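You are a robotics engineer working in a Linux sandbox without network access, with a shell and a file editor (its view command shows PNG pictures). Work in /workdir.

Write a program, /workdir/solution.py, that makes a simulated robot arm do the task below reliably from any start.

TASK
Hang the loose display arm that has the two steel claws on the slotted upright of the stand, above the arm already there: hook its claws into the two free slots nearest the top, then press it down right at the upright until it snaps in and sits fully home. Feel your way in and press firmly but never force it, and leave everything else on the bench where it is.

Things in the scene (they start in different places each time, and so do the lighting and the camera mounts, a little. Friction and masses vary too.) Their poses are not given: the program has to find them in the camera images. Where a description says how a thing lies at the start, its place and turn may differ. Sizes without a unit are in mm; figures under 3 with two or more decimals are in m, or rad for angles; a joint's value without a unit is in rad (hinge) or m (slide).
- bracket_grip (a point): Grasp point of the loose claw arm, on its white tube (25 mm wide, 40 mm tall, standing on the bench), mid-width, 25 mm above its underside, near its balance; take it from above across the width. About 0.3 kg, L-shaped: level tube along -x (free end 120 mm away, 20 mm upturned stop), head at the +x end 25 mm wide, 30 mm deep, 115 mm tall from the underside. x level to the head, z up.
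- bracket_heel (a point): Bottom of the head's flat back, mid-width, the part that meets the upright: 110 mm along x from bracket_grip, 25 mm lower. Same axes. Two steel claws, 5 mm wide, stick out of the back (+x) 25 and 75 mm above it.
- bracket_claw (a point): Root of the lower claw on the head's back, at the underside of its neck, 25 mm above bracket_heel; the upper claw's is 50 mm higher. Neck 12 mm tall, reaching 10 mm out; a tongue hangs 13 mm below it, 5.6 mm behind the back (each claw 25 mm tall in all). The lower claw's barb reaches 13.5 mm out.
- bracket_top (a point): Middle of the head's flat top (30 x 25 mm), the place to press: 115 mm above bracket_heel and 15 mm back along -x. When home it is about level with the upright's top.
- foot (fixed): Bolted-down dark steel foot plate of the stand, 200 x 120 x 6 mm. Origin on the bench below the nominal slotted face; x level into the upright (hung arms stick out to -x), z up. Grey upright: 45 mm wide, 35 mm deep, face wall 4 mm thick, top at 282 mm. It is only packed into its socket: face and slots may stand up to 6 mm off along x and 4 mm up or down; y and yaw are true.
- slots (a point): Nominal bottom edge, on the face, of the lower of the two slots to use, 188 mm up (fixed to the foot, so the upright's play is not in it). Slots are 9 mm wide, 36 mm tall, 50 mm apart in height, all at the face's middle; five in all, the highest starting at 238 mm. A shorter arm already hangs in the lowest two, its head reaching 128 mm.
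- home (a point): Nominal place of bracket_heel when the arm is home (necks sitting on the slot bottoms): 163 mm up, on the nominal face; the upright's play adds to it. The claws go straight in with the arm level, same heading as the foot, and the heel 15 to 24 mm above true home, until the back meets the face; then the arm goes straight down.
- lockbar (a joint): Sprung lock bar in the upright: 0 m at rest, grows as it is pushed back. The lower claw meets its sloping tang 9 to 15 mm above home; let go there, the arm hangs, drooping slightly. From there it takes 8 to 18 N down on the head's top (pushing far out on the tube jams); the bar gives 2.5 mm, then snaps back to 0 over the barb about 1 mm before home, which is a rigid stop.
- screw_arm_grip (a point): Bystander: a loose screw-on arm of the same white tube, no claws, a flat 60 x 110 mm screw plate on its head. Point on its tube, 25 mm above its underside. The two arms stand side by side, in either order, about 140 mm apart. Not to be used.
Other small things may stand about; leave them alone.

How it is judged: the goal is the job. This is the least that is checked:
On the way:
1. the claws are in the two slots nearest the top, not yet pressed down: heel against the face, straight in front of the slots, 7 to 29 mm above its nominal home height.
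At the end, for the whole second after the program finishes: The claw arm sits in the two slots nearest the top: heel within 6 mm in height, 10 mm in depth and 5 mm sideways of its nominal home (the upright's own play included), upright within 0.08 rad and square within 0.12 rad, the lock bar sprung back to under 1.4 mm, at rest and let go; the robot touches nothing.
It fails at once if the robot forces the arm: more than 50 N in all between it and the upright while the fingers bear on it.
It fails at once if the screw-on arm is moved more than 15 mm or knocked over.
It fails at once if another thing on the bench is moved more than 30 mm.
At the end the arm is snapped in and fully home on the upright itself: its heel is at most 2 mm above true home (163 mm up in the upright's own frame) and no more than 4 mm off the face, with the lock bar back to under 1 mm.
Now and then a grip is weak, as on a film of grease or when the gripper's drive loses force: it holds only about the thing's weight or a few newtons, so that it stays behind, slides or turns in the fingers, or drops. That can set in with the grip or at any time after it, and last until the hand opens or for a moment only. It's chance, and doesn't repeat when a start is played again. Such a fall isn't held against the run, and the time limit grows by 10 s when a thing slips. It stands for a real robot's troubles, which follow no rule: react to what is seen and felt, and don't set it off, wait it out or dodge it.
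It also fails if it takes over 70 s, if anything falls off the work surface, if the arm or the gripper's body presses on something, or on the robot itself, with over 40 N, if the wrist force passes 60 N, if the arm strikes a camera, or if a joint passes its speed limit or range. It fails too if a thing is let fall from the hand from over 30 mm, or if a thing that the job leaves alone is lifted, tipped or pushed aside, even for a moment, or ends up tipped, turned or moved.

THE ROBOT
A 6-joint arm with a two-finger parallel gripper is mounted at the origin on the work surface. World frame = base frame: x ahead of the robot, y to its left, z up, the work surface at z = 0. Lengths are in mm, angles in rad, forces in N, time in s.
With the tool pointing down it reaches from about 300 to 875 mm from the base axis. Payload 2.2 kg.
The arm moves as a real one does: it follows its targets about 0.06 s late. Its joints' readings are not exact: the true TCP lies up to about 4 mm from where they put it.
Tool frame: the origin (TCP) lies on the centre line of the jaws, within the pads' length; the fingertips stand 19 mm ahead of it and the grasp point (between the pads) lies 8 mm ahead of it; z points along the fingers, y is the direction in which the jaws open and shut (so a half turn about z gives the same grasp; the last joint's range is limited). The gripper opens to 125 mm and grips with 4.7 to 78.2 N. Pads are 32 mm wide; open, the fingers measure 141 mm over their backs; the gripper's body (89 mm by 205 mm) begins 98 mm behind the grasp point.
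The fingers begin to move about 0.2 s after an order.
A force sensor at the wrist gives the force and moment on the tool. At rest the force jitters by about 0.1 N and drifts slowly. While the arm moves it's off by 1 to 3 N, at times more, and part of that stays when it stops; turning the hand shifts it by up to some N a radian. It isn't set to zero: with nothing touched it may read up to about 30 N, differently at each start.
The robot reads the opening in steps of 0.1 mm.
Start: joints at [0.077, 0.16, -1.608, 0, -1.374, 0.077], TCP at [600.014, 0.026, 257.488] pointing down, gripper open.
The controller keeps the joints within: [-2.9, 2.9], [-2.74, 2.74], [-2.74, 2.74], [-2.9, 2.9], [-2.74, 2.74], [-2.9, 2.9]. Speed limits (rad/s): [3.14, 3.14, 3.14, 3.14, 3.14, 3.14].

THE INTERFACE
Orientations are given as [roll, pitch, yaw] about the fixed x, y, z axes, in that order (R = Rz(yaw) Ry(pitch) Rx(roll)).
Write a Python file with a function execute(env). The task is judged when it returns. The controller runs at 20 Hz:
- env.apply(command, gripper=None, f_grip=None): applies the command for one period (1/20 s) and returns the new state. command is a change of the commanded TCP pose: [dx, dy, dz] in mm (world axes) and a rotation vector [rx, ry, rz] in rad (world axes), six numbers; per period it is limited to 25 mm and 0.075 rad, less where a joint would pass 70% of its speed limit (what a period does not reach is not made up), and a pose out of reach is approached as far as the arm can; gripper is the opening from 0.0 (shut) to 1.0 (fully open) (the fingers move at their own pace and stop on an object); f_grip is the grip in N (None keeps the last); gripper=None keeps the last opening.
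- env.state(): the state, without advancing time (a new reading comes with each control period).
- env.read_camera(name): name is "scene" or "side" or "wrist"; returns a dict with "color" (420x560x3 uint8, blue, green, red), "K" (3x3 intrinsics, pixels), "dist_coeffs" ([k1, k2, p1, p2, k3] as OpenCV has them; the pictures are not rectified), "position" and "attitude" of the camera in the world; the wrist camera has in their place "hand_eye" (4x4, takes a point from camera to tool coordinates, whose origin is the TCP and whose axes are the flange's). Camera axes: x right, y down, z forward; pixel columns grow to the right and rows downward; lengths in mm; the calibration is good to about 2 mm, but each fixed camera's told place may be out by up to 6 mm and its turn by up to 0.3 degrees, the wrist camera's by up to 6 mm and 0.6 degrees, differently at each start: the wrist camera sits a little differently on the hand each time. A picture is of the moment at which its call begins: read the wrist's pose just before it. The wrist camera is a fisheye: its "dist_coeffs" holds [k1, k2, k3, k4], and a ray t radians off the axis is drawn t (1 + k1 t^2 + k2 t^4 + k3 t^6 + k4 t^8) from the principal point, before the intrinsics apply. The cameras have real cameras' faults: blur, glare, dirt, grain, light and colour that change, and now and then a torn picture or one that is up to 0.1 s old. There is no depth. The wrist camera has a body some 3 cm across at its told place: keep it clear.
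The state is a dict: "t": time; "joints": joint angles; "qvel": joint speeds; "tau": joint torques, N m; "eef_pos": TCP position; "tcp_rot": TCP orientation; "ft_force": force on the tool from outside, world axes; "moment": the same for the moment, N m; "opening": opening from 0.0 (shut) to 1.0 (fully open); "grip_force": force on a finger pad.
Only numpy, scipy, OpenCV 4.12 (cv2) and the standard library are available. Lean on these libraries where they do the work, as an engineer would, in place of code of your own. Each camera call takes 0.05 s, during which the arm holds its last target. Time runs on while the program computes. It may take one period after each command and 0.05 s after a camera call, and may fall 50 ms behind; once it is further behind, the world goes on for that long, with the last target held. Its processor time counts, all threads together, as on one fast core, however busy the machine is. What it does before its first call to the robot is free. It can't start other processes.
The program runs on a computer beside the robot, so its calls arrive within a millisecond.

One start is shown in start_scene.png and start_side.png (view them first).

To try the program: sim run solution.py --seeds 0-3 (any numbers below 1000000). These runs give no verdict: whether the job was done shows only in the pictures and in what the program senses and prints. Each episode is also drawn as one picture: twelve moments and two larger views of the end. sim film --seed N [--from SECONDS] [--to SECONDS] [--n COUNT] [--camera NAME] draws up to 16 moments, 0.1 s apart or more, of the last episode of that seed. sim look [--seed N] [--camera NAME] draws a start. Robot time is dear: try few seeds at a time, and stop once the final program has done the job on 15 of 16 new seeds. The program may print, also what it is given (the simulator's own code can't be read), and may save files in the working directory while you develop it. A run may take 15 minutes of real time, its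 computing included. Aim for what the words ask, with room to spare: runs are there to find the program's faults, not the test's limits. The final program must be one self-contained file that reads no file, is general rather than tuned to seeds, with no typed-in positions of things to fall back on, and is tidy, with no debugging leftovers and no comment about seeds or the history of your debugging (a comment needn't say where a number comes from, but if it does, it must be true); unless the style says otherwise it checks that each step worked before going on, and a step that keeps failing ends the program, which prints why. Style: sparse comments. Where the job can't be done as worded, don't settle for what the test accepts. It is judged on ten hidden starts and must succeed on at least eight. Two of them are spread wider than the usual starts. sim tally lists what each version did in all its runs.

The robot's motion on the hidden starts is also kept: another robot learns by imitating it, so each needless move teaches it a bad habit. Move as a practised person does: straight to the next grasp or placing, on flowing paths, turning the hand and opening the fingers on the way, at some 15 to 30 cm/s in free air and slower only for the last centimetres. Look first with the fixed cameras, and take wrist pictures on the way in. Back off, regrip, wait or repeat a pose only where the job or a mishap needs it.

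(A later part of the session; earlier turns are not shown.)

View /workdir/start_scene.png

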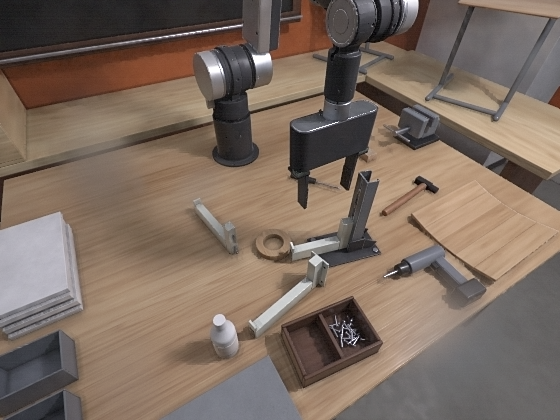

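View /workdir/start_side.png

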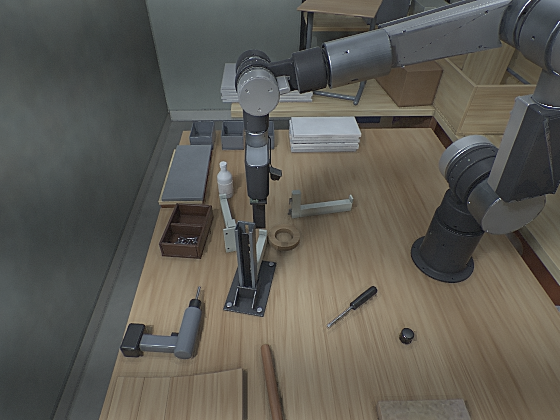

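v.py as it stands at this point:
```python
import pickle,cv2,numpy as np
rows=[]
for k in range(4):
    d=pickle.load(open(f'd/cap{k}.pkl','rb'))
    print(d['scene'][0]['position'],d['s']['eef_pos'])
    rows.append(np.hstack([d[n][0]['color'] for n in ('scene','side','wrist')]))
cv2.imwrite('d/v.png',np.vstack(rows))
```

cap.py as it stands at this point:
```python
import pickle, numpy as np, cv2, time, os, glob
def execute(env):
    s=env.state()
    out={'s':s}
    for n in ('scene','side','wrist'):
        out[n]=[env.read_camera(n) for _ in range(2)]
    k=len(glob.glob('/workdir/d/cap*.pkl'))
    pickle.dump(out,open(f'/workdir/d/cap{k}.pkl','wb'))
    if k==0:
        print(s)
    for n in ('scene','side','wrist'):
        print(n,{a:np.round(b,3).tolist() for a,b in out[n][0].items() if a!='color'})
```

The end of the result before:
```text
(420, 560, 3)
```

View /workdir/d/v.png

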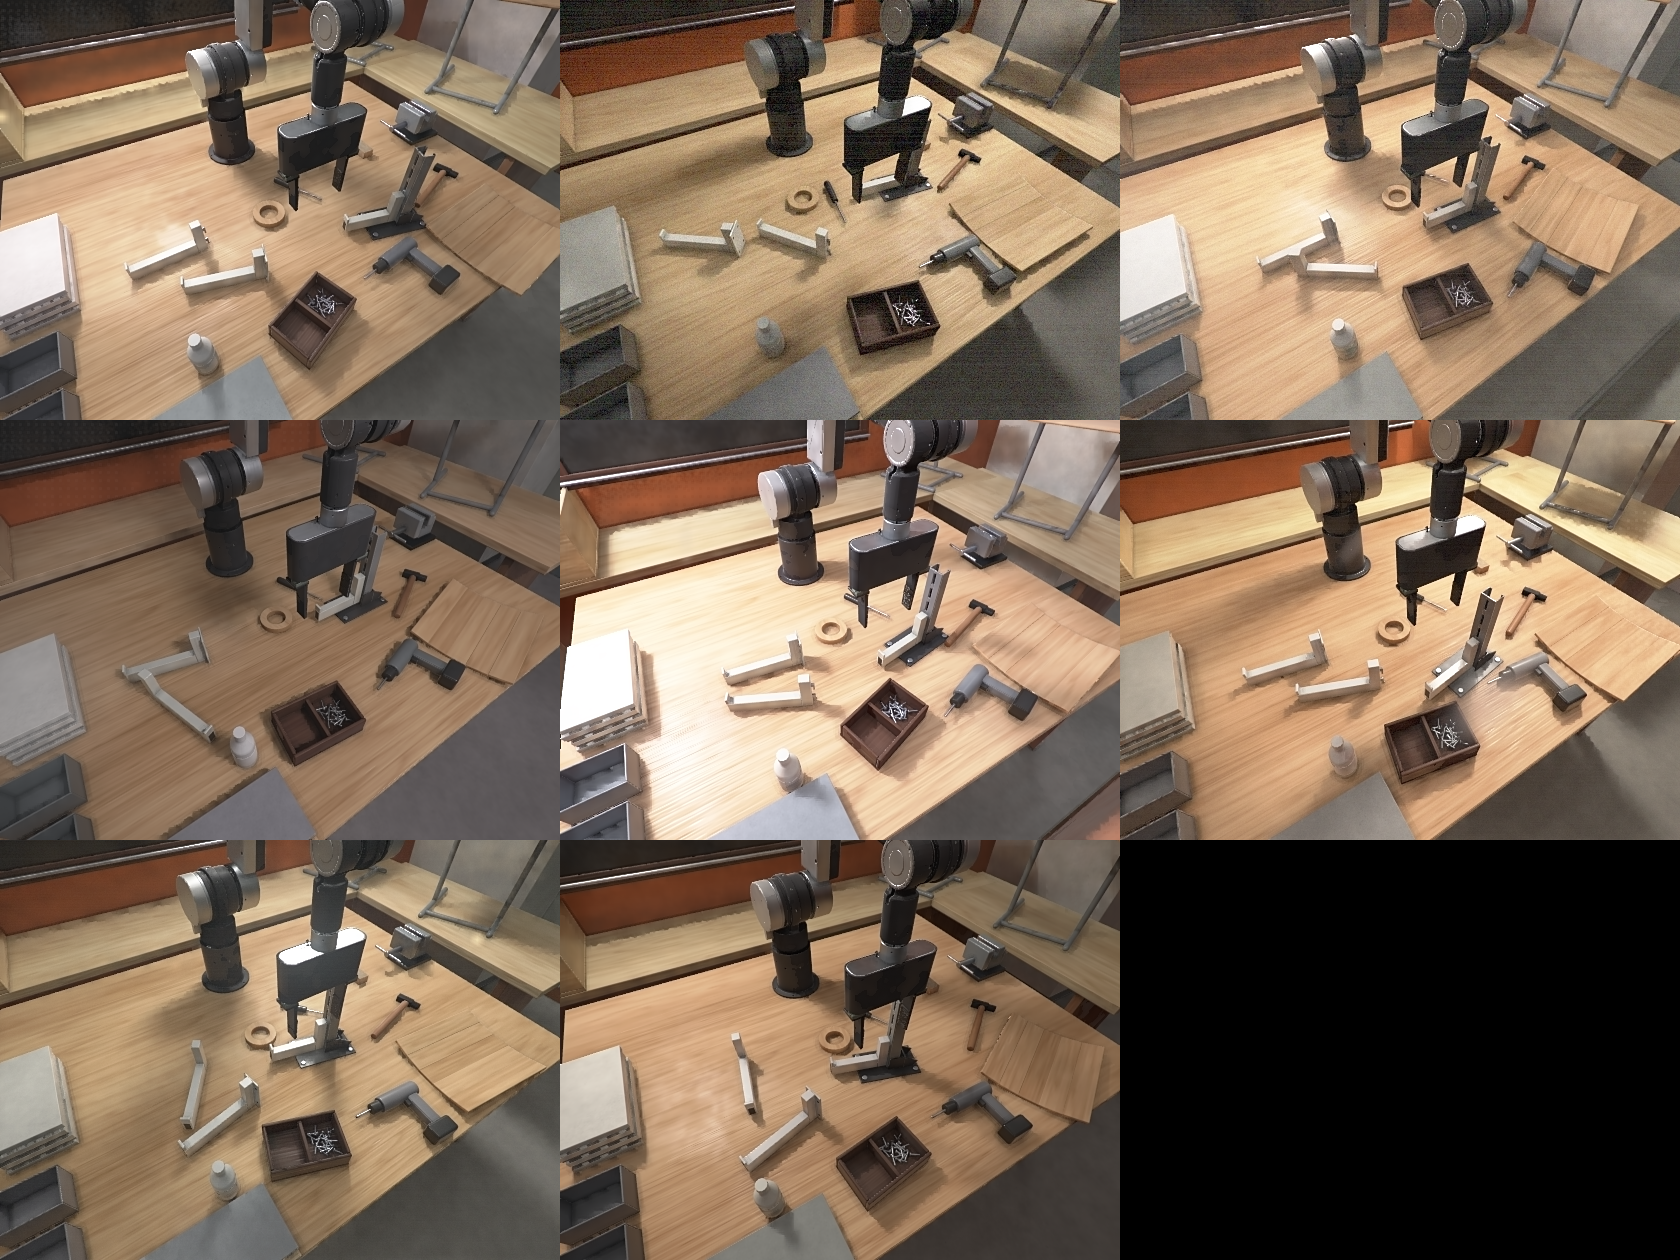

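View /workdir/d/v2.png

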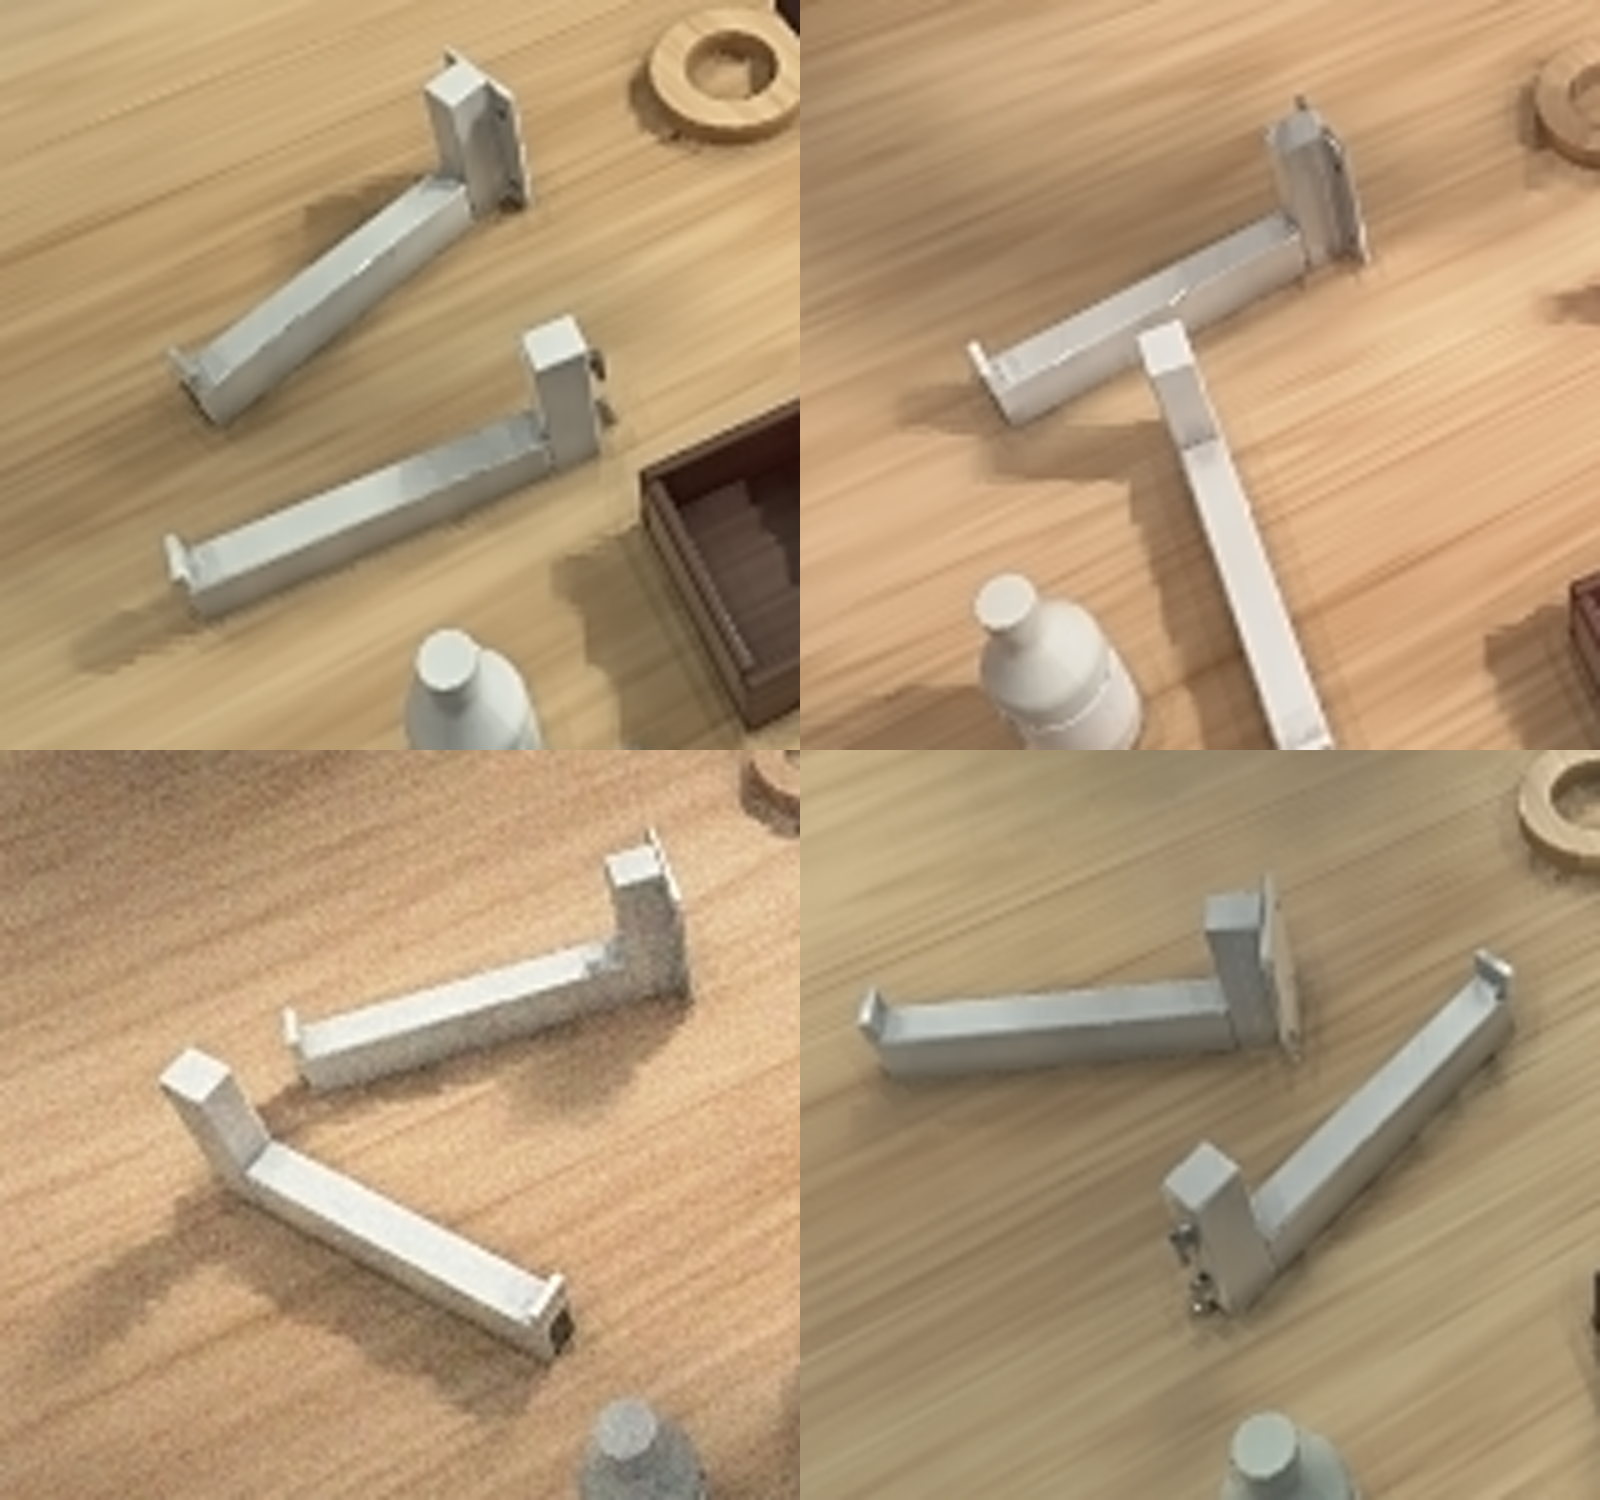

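```bash
cd /workdir; cat > v.py <<'E'
import pickle,cv2,numpy as np
from scipy.spatial.transform import Rotation as Ro
rows=[]
for k in range(4):
    d=pickle.load(open(f'd/cap{k}.pkl','rb'))
    r=[]
    for n in ('scene','side'):
        c=d[n][0];R=Ro.from_euler('xyz',c['attitude']).as_matrix()
        X,Y=np.meshgrid(np.arange(300,850.),np.arange(420,-450.,-1))
        P=(np.stack([X,Y,X*0+6],-1)-c['position'])@R
        u=P@c['K'].T;u=(u[...,:2]/u[...,2:]).astype(np.float32)
        im=cv2.remap(c['color'],u,None,cv2.INTER_CUBIC)
        for x in range(300,850,100): 
          for y in range(-400,420,100): cv2.circle(im,(x-300,420-y),2,(0,0,255),-1)
        r.append(im)
    rows.append(np.hstack(r))
cv2.imwrite('d/v.png',np.vstack([np.hstack(rows[:2]),np.hstack(rows[2:])]))
r=[]
for k,(x,y,a,b) in enumerate([(310,110,220,250),(270,130,210,210),(280,120,230,230),(320,120,200,260)]):
    d=pickle.load(open(f'd/cap{k}.pkl','rb'))
    r.append(np.vstack([cv2.resize(d[n][0]['color'][q:q+130,p:p+110],None,fx=5,fy=5,interpolation=cv2.INTER_CUBIC) for n,p,q in (('scene',x,y),('side',a,b))]))
cv2.imwrite('d/v2.png',np.hstack(r))
E
python3 v.py
```

View /workdir/d/v.png

View /workdir/d/v2.png

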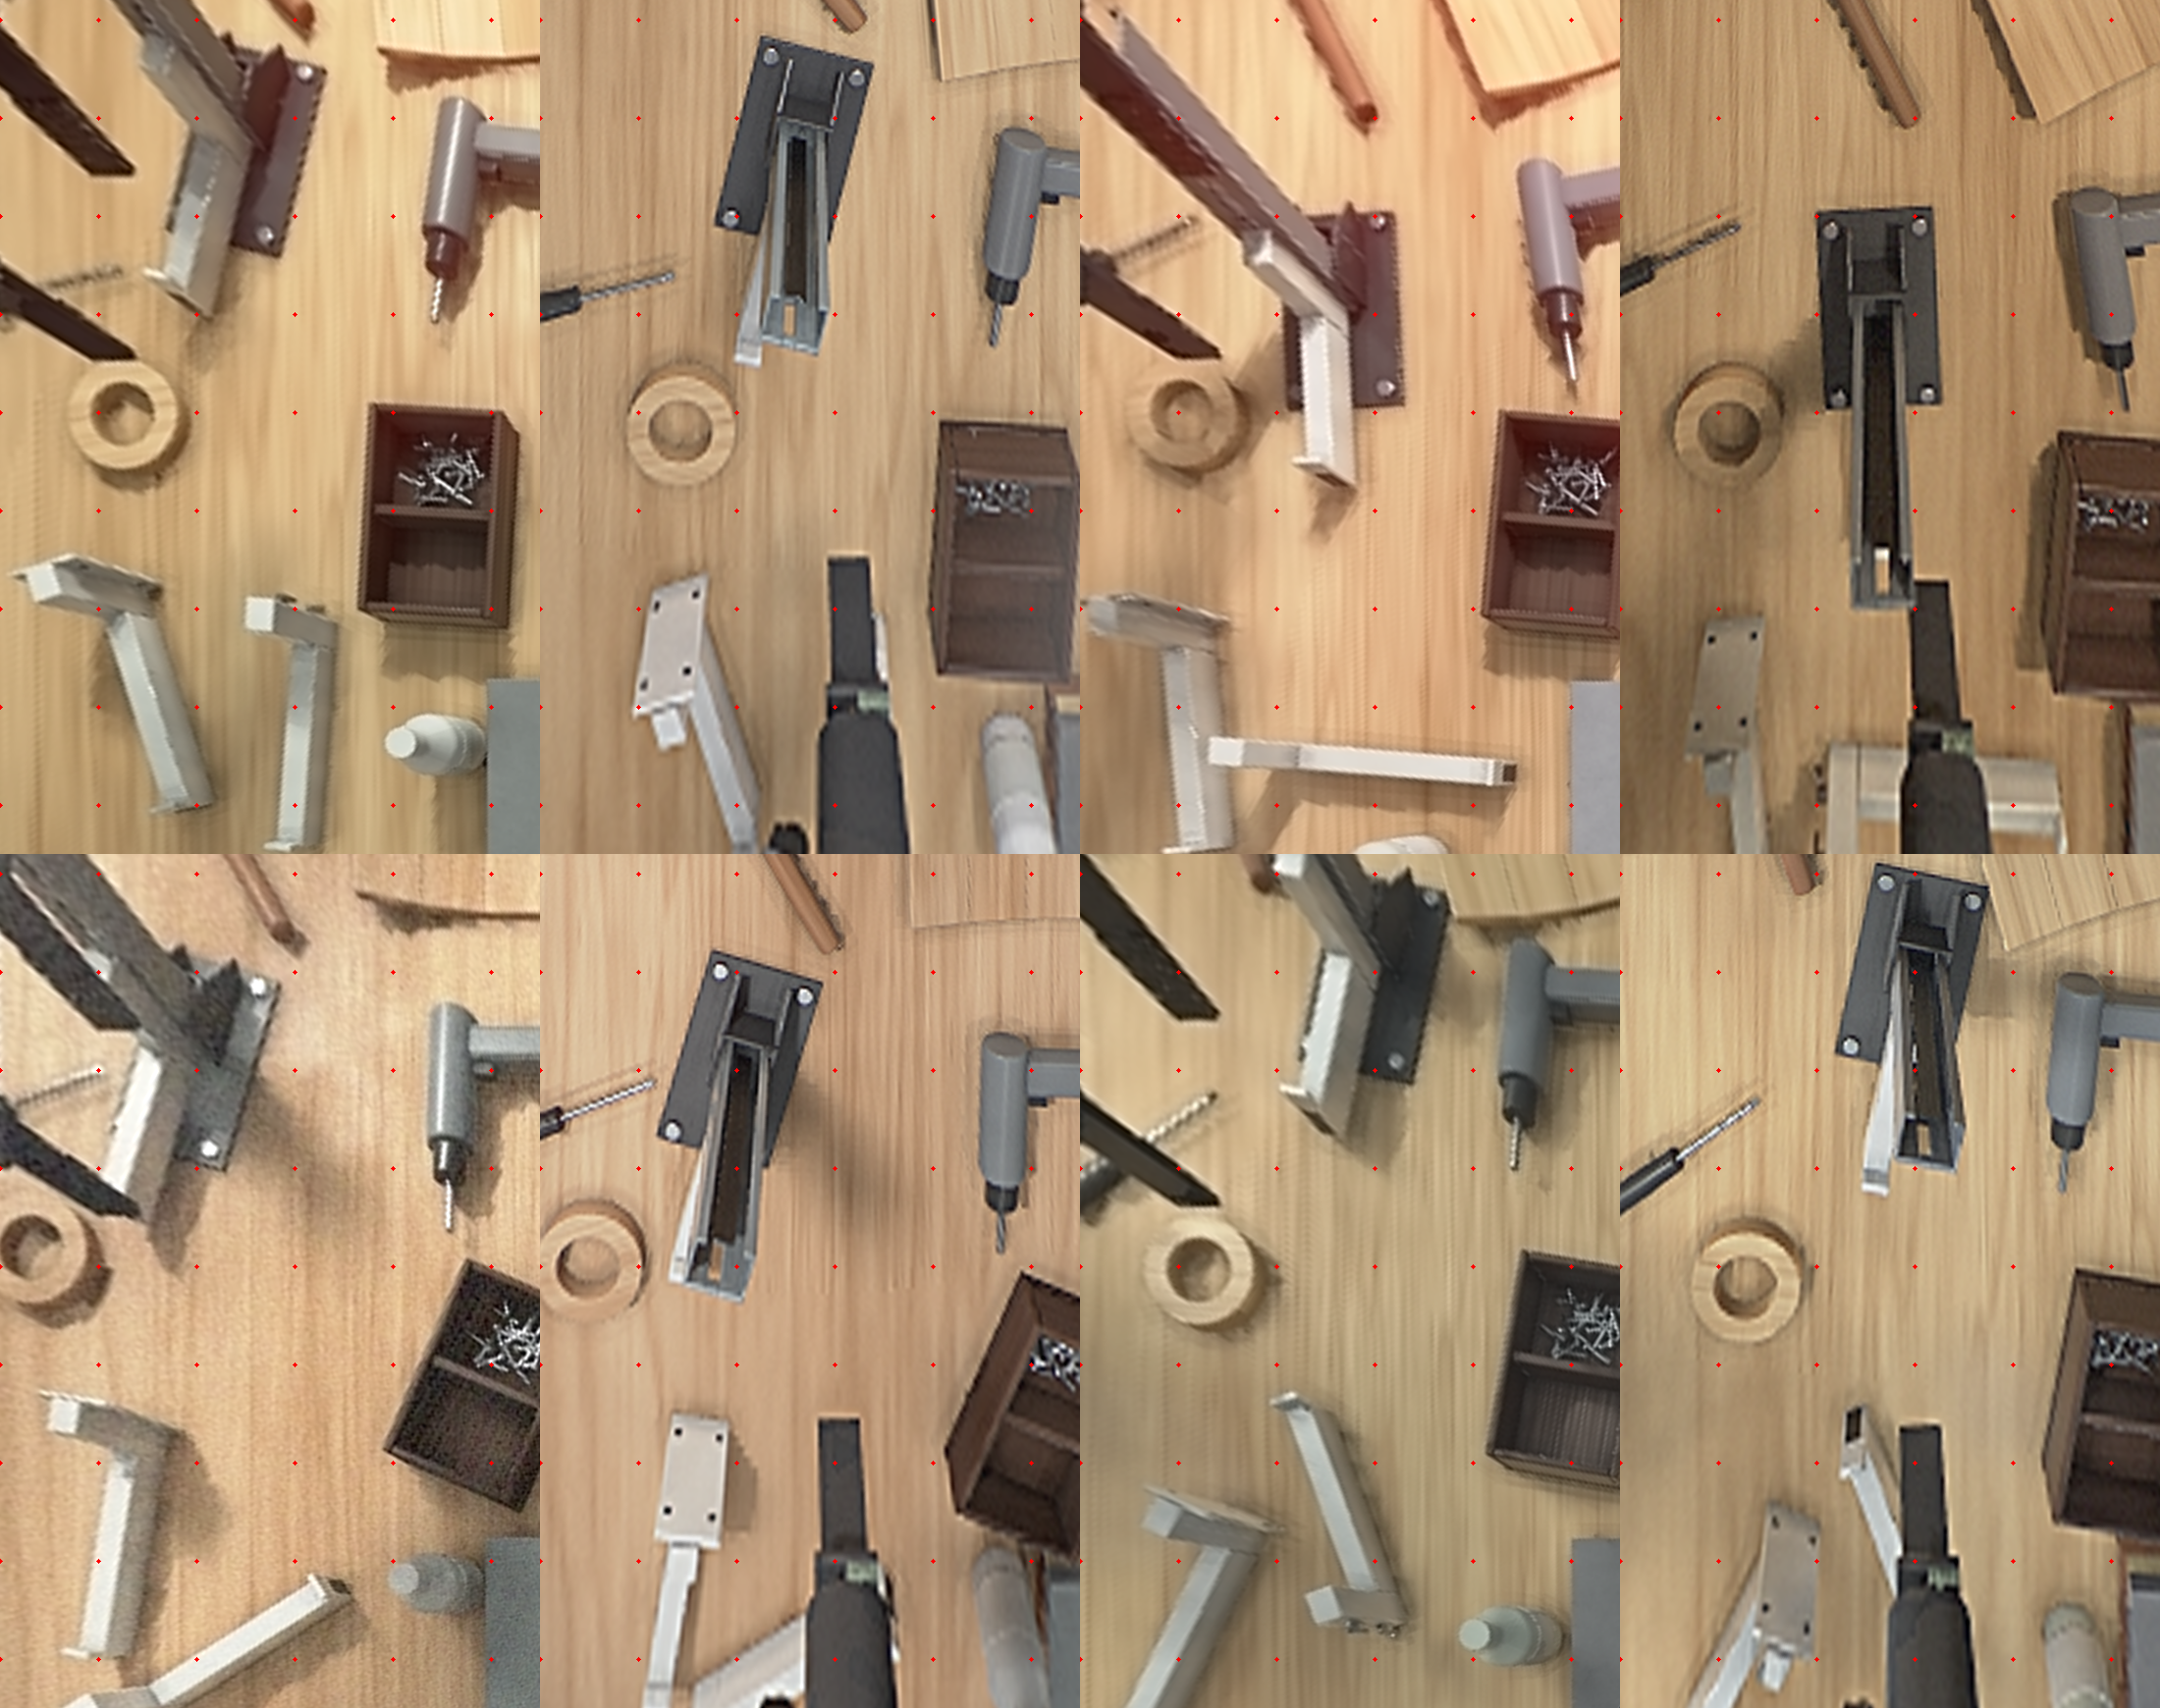

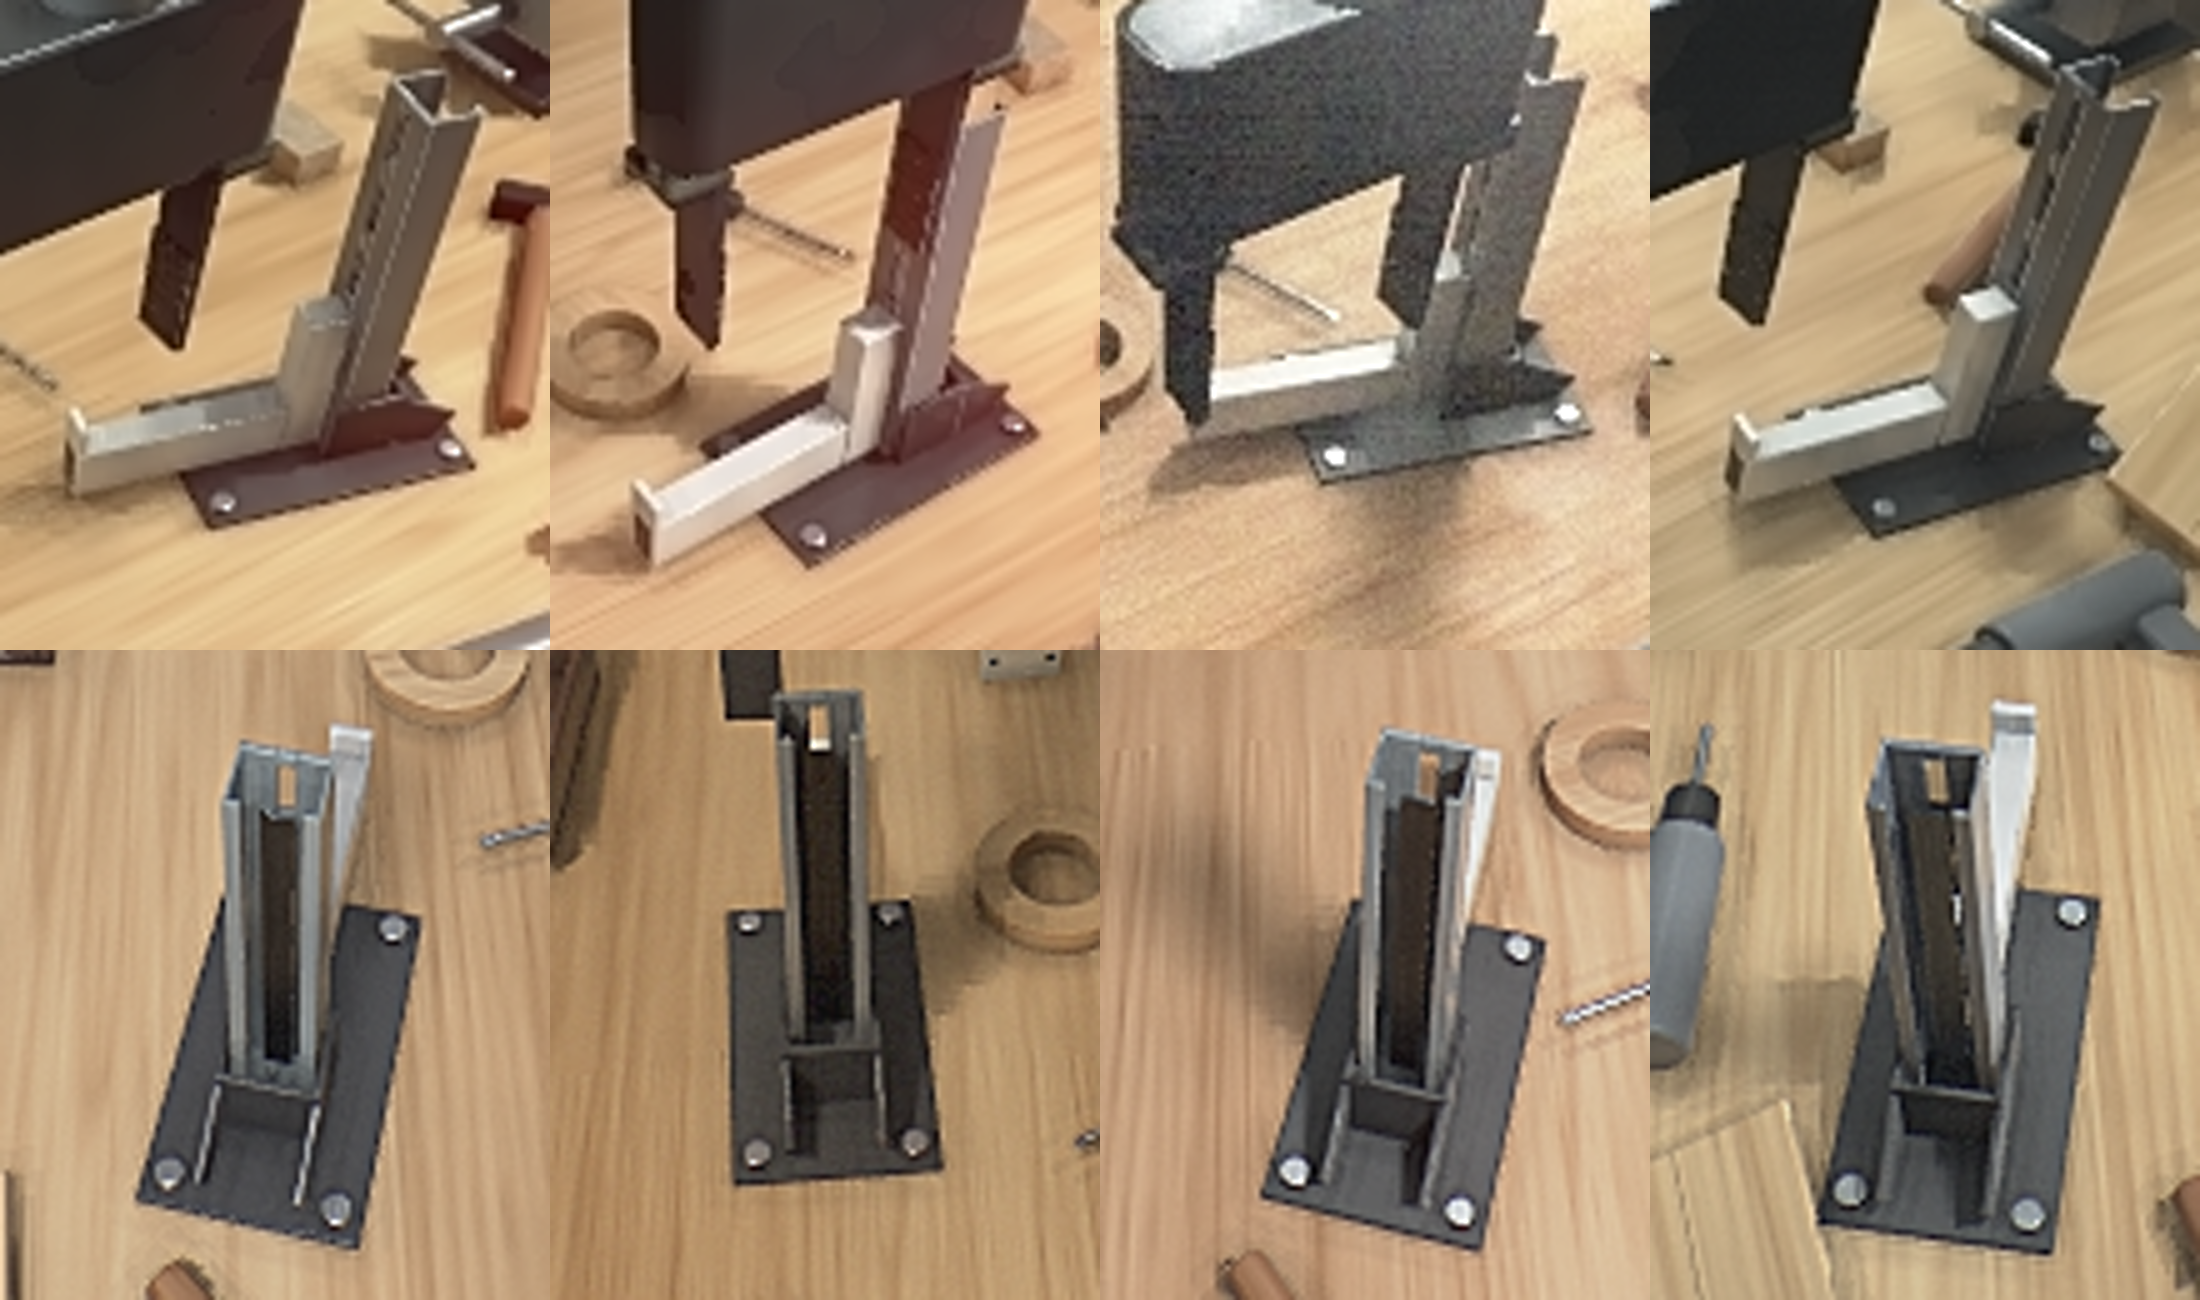

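```bash
cd /workdir; cat > cap.py <<'E'
import pickle, numpy as np
def execute(env):
    out={'s':env.state()}
    for n in ('scene','side','wrist'):
        out[n]=[env.read_camera(n) for _ in range(2 if n!='wrist' else 8)]
    k='%d_%d'%tuple(np.abs(out['scene'][0]['position'][:2]*100))
    pickle.dump(out,open(f'/workdir/d/s_{k}.pkl','wb'))
    print(k,[int(np.median(c['color'][120:220,180:380])) for c in out['wrist']])
E
sim run cap.py --seeds 0-23 | grep -v -e peaks -e printed | paste - - | tee d/map.txt
python3 - <<'E'
import os,re
for l in open('/workdir/d/map.txt'):
    m=re.match(r'seed (\d+):.*?(\d+_\d+)',l)
    if m: os.rename(f'/workdir/d/s_{m[2]}.pkl',f'/workdir/d/s{m[1]}.pkl')
import pickle,cv2,numpy as np
for n in ('scene','wrist','side'):
  im=[pickle.load(open(f'/workdir/d/s{k}.pkl','rb'))[n][-1]['color'][60:380,80:480] for k in range(24)]
  cv2.imwrite(f'/workdir/d/{n}.png',np.vstack([np.hstack(im[i:i+5]+[im[0]*0]*(i==20)) for i in range(0,24,5)]))
E
```

View /workdir/d/scene.png

View /workdir/d/wrist.png

```text
seed 0: ran (1.9 s)	    101845_36490 [255, 255, 255, 255, 255, 255, 255, 255]
seed 1: ran (1.9 s)	    102165_38857 [203, 207, 202, 203, 204, 203, 190, 203]
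seed 2: ran (1.9 s)	    103716_35736 [191, 200, 185, 185, 192, 192, 194, 190]
seed 3: ran (1.9 s)	    103698_37419 [189, 190, 189, 189, 189, 181, 194, 189]
seed 4: ran (1.9 s)	    103365_34919 [196, 196, 196, 192, 183, 196, 196, 190]
seed 5: ran (1.9 s)	    102489_37782 [202, 216, 209, 200, 208, 213, 209, 209]
seed 6: ran (1.9 s)	    102039_37243 [192, 192, 190, 192, 188, 191, 190, 190]
seed 7: ran (1.9 s)	    101078_38035 [194, 192, 190, 194, 195, 195, 194, 195]
seed 8: ran (1.9 s)	    105044_36638 [204, 203, 209, 221, 213, 207, 207, 207]
seed 9: ran (1.9 s)	    102599_35787 [175, 174, 175, 175, 175, 177, 175, 175]
seed 10: ran (1.9 s)	    102196_35992 [202, 202, 202, 207, 202, 202, 203, 202]
seed 11: ran (1.9 s)	    101319_34848 [201, 201, 201, 201, 201, 201, 201, 215]
seed 12: ran (1.9 s)	    102435_35931 [183, 177, 188, 188, 191, 187, 184, 187]
seed 13: ran (1.9 s)	    104352_36532 [215, 216, 215, 219, 207, 215, 211, 217]
seed 14: ran (1.9 s)	    103722_37515 [181, 182, 184, 182, 181, 181, 182, 181]
seed 15: ran (1.9 s)	    102041_38960 [210, 210, 215, 204, 210, 210, 210, 198]
seed 16: ran (1.9 s)	    104284_36810 [174, 178, 177, 184, 179, 176, 170, 178]
seed 17: ran (1.9 s)	    103138_38008 [182, 179, 177, 179, 178, 172, 189, 177]
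seed 18: ran (1.9 s)	    103014_36213 [139, 144, 139, 146, 139, 139, 139, 139]
seed 19: ran (1.9 s)	    104642_37198 [176, 172, 165, 177, 164, 176, 176, 185]
seed 20: ran (1.9 s)	    103061_38001 [210, 209, 211, 210, 210, 211, 211, 210]
seed 21: ran (1.9 s)	    101957_38450 [172, 164, 157, 172, 175, 169, 174, 175]
seed 22: ran (1.9 s)	    103076_34878 [178, 175, 178, 178, 178, 178, 188, 183]
seed 23: ran (1.9 s)	    102386_36124 [236, 239, 239, 239, 239, 239, 236, 239]
24 run
```

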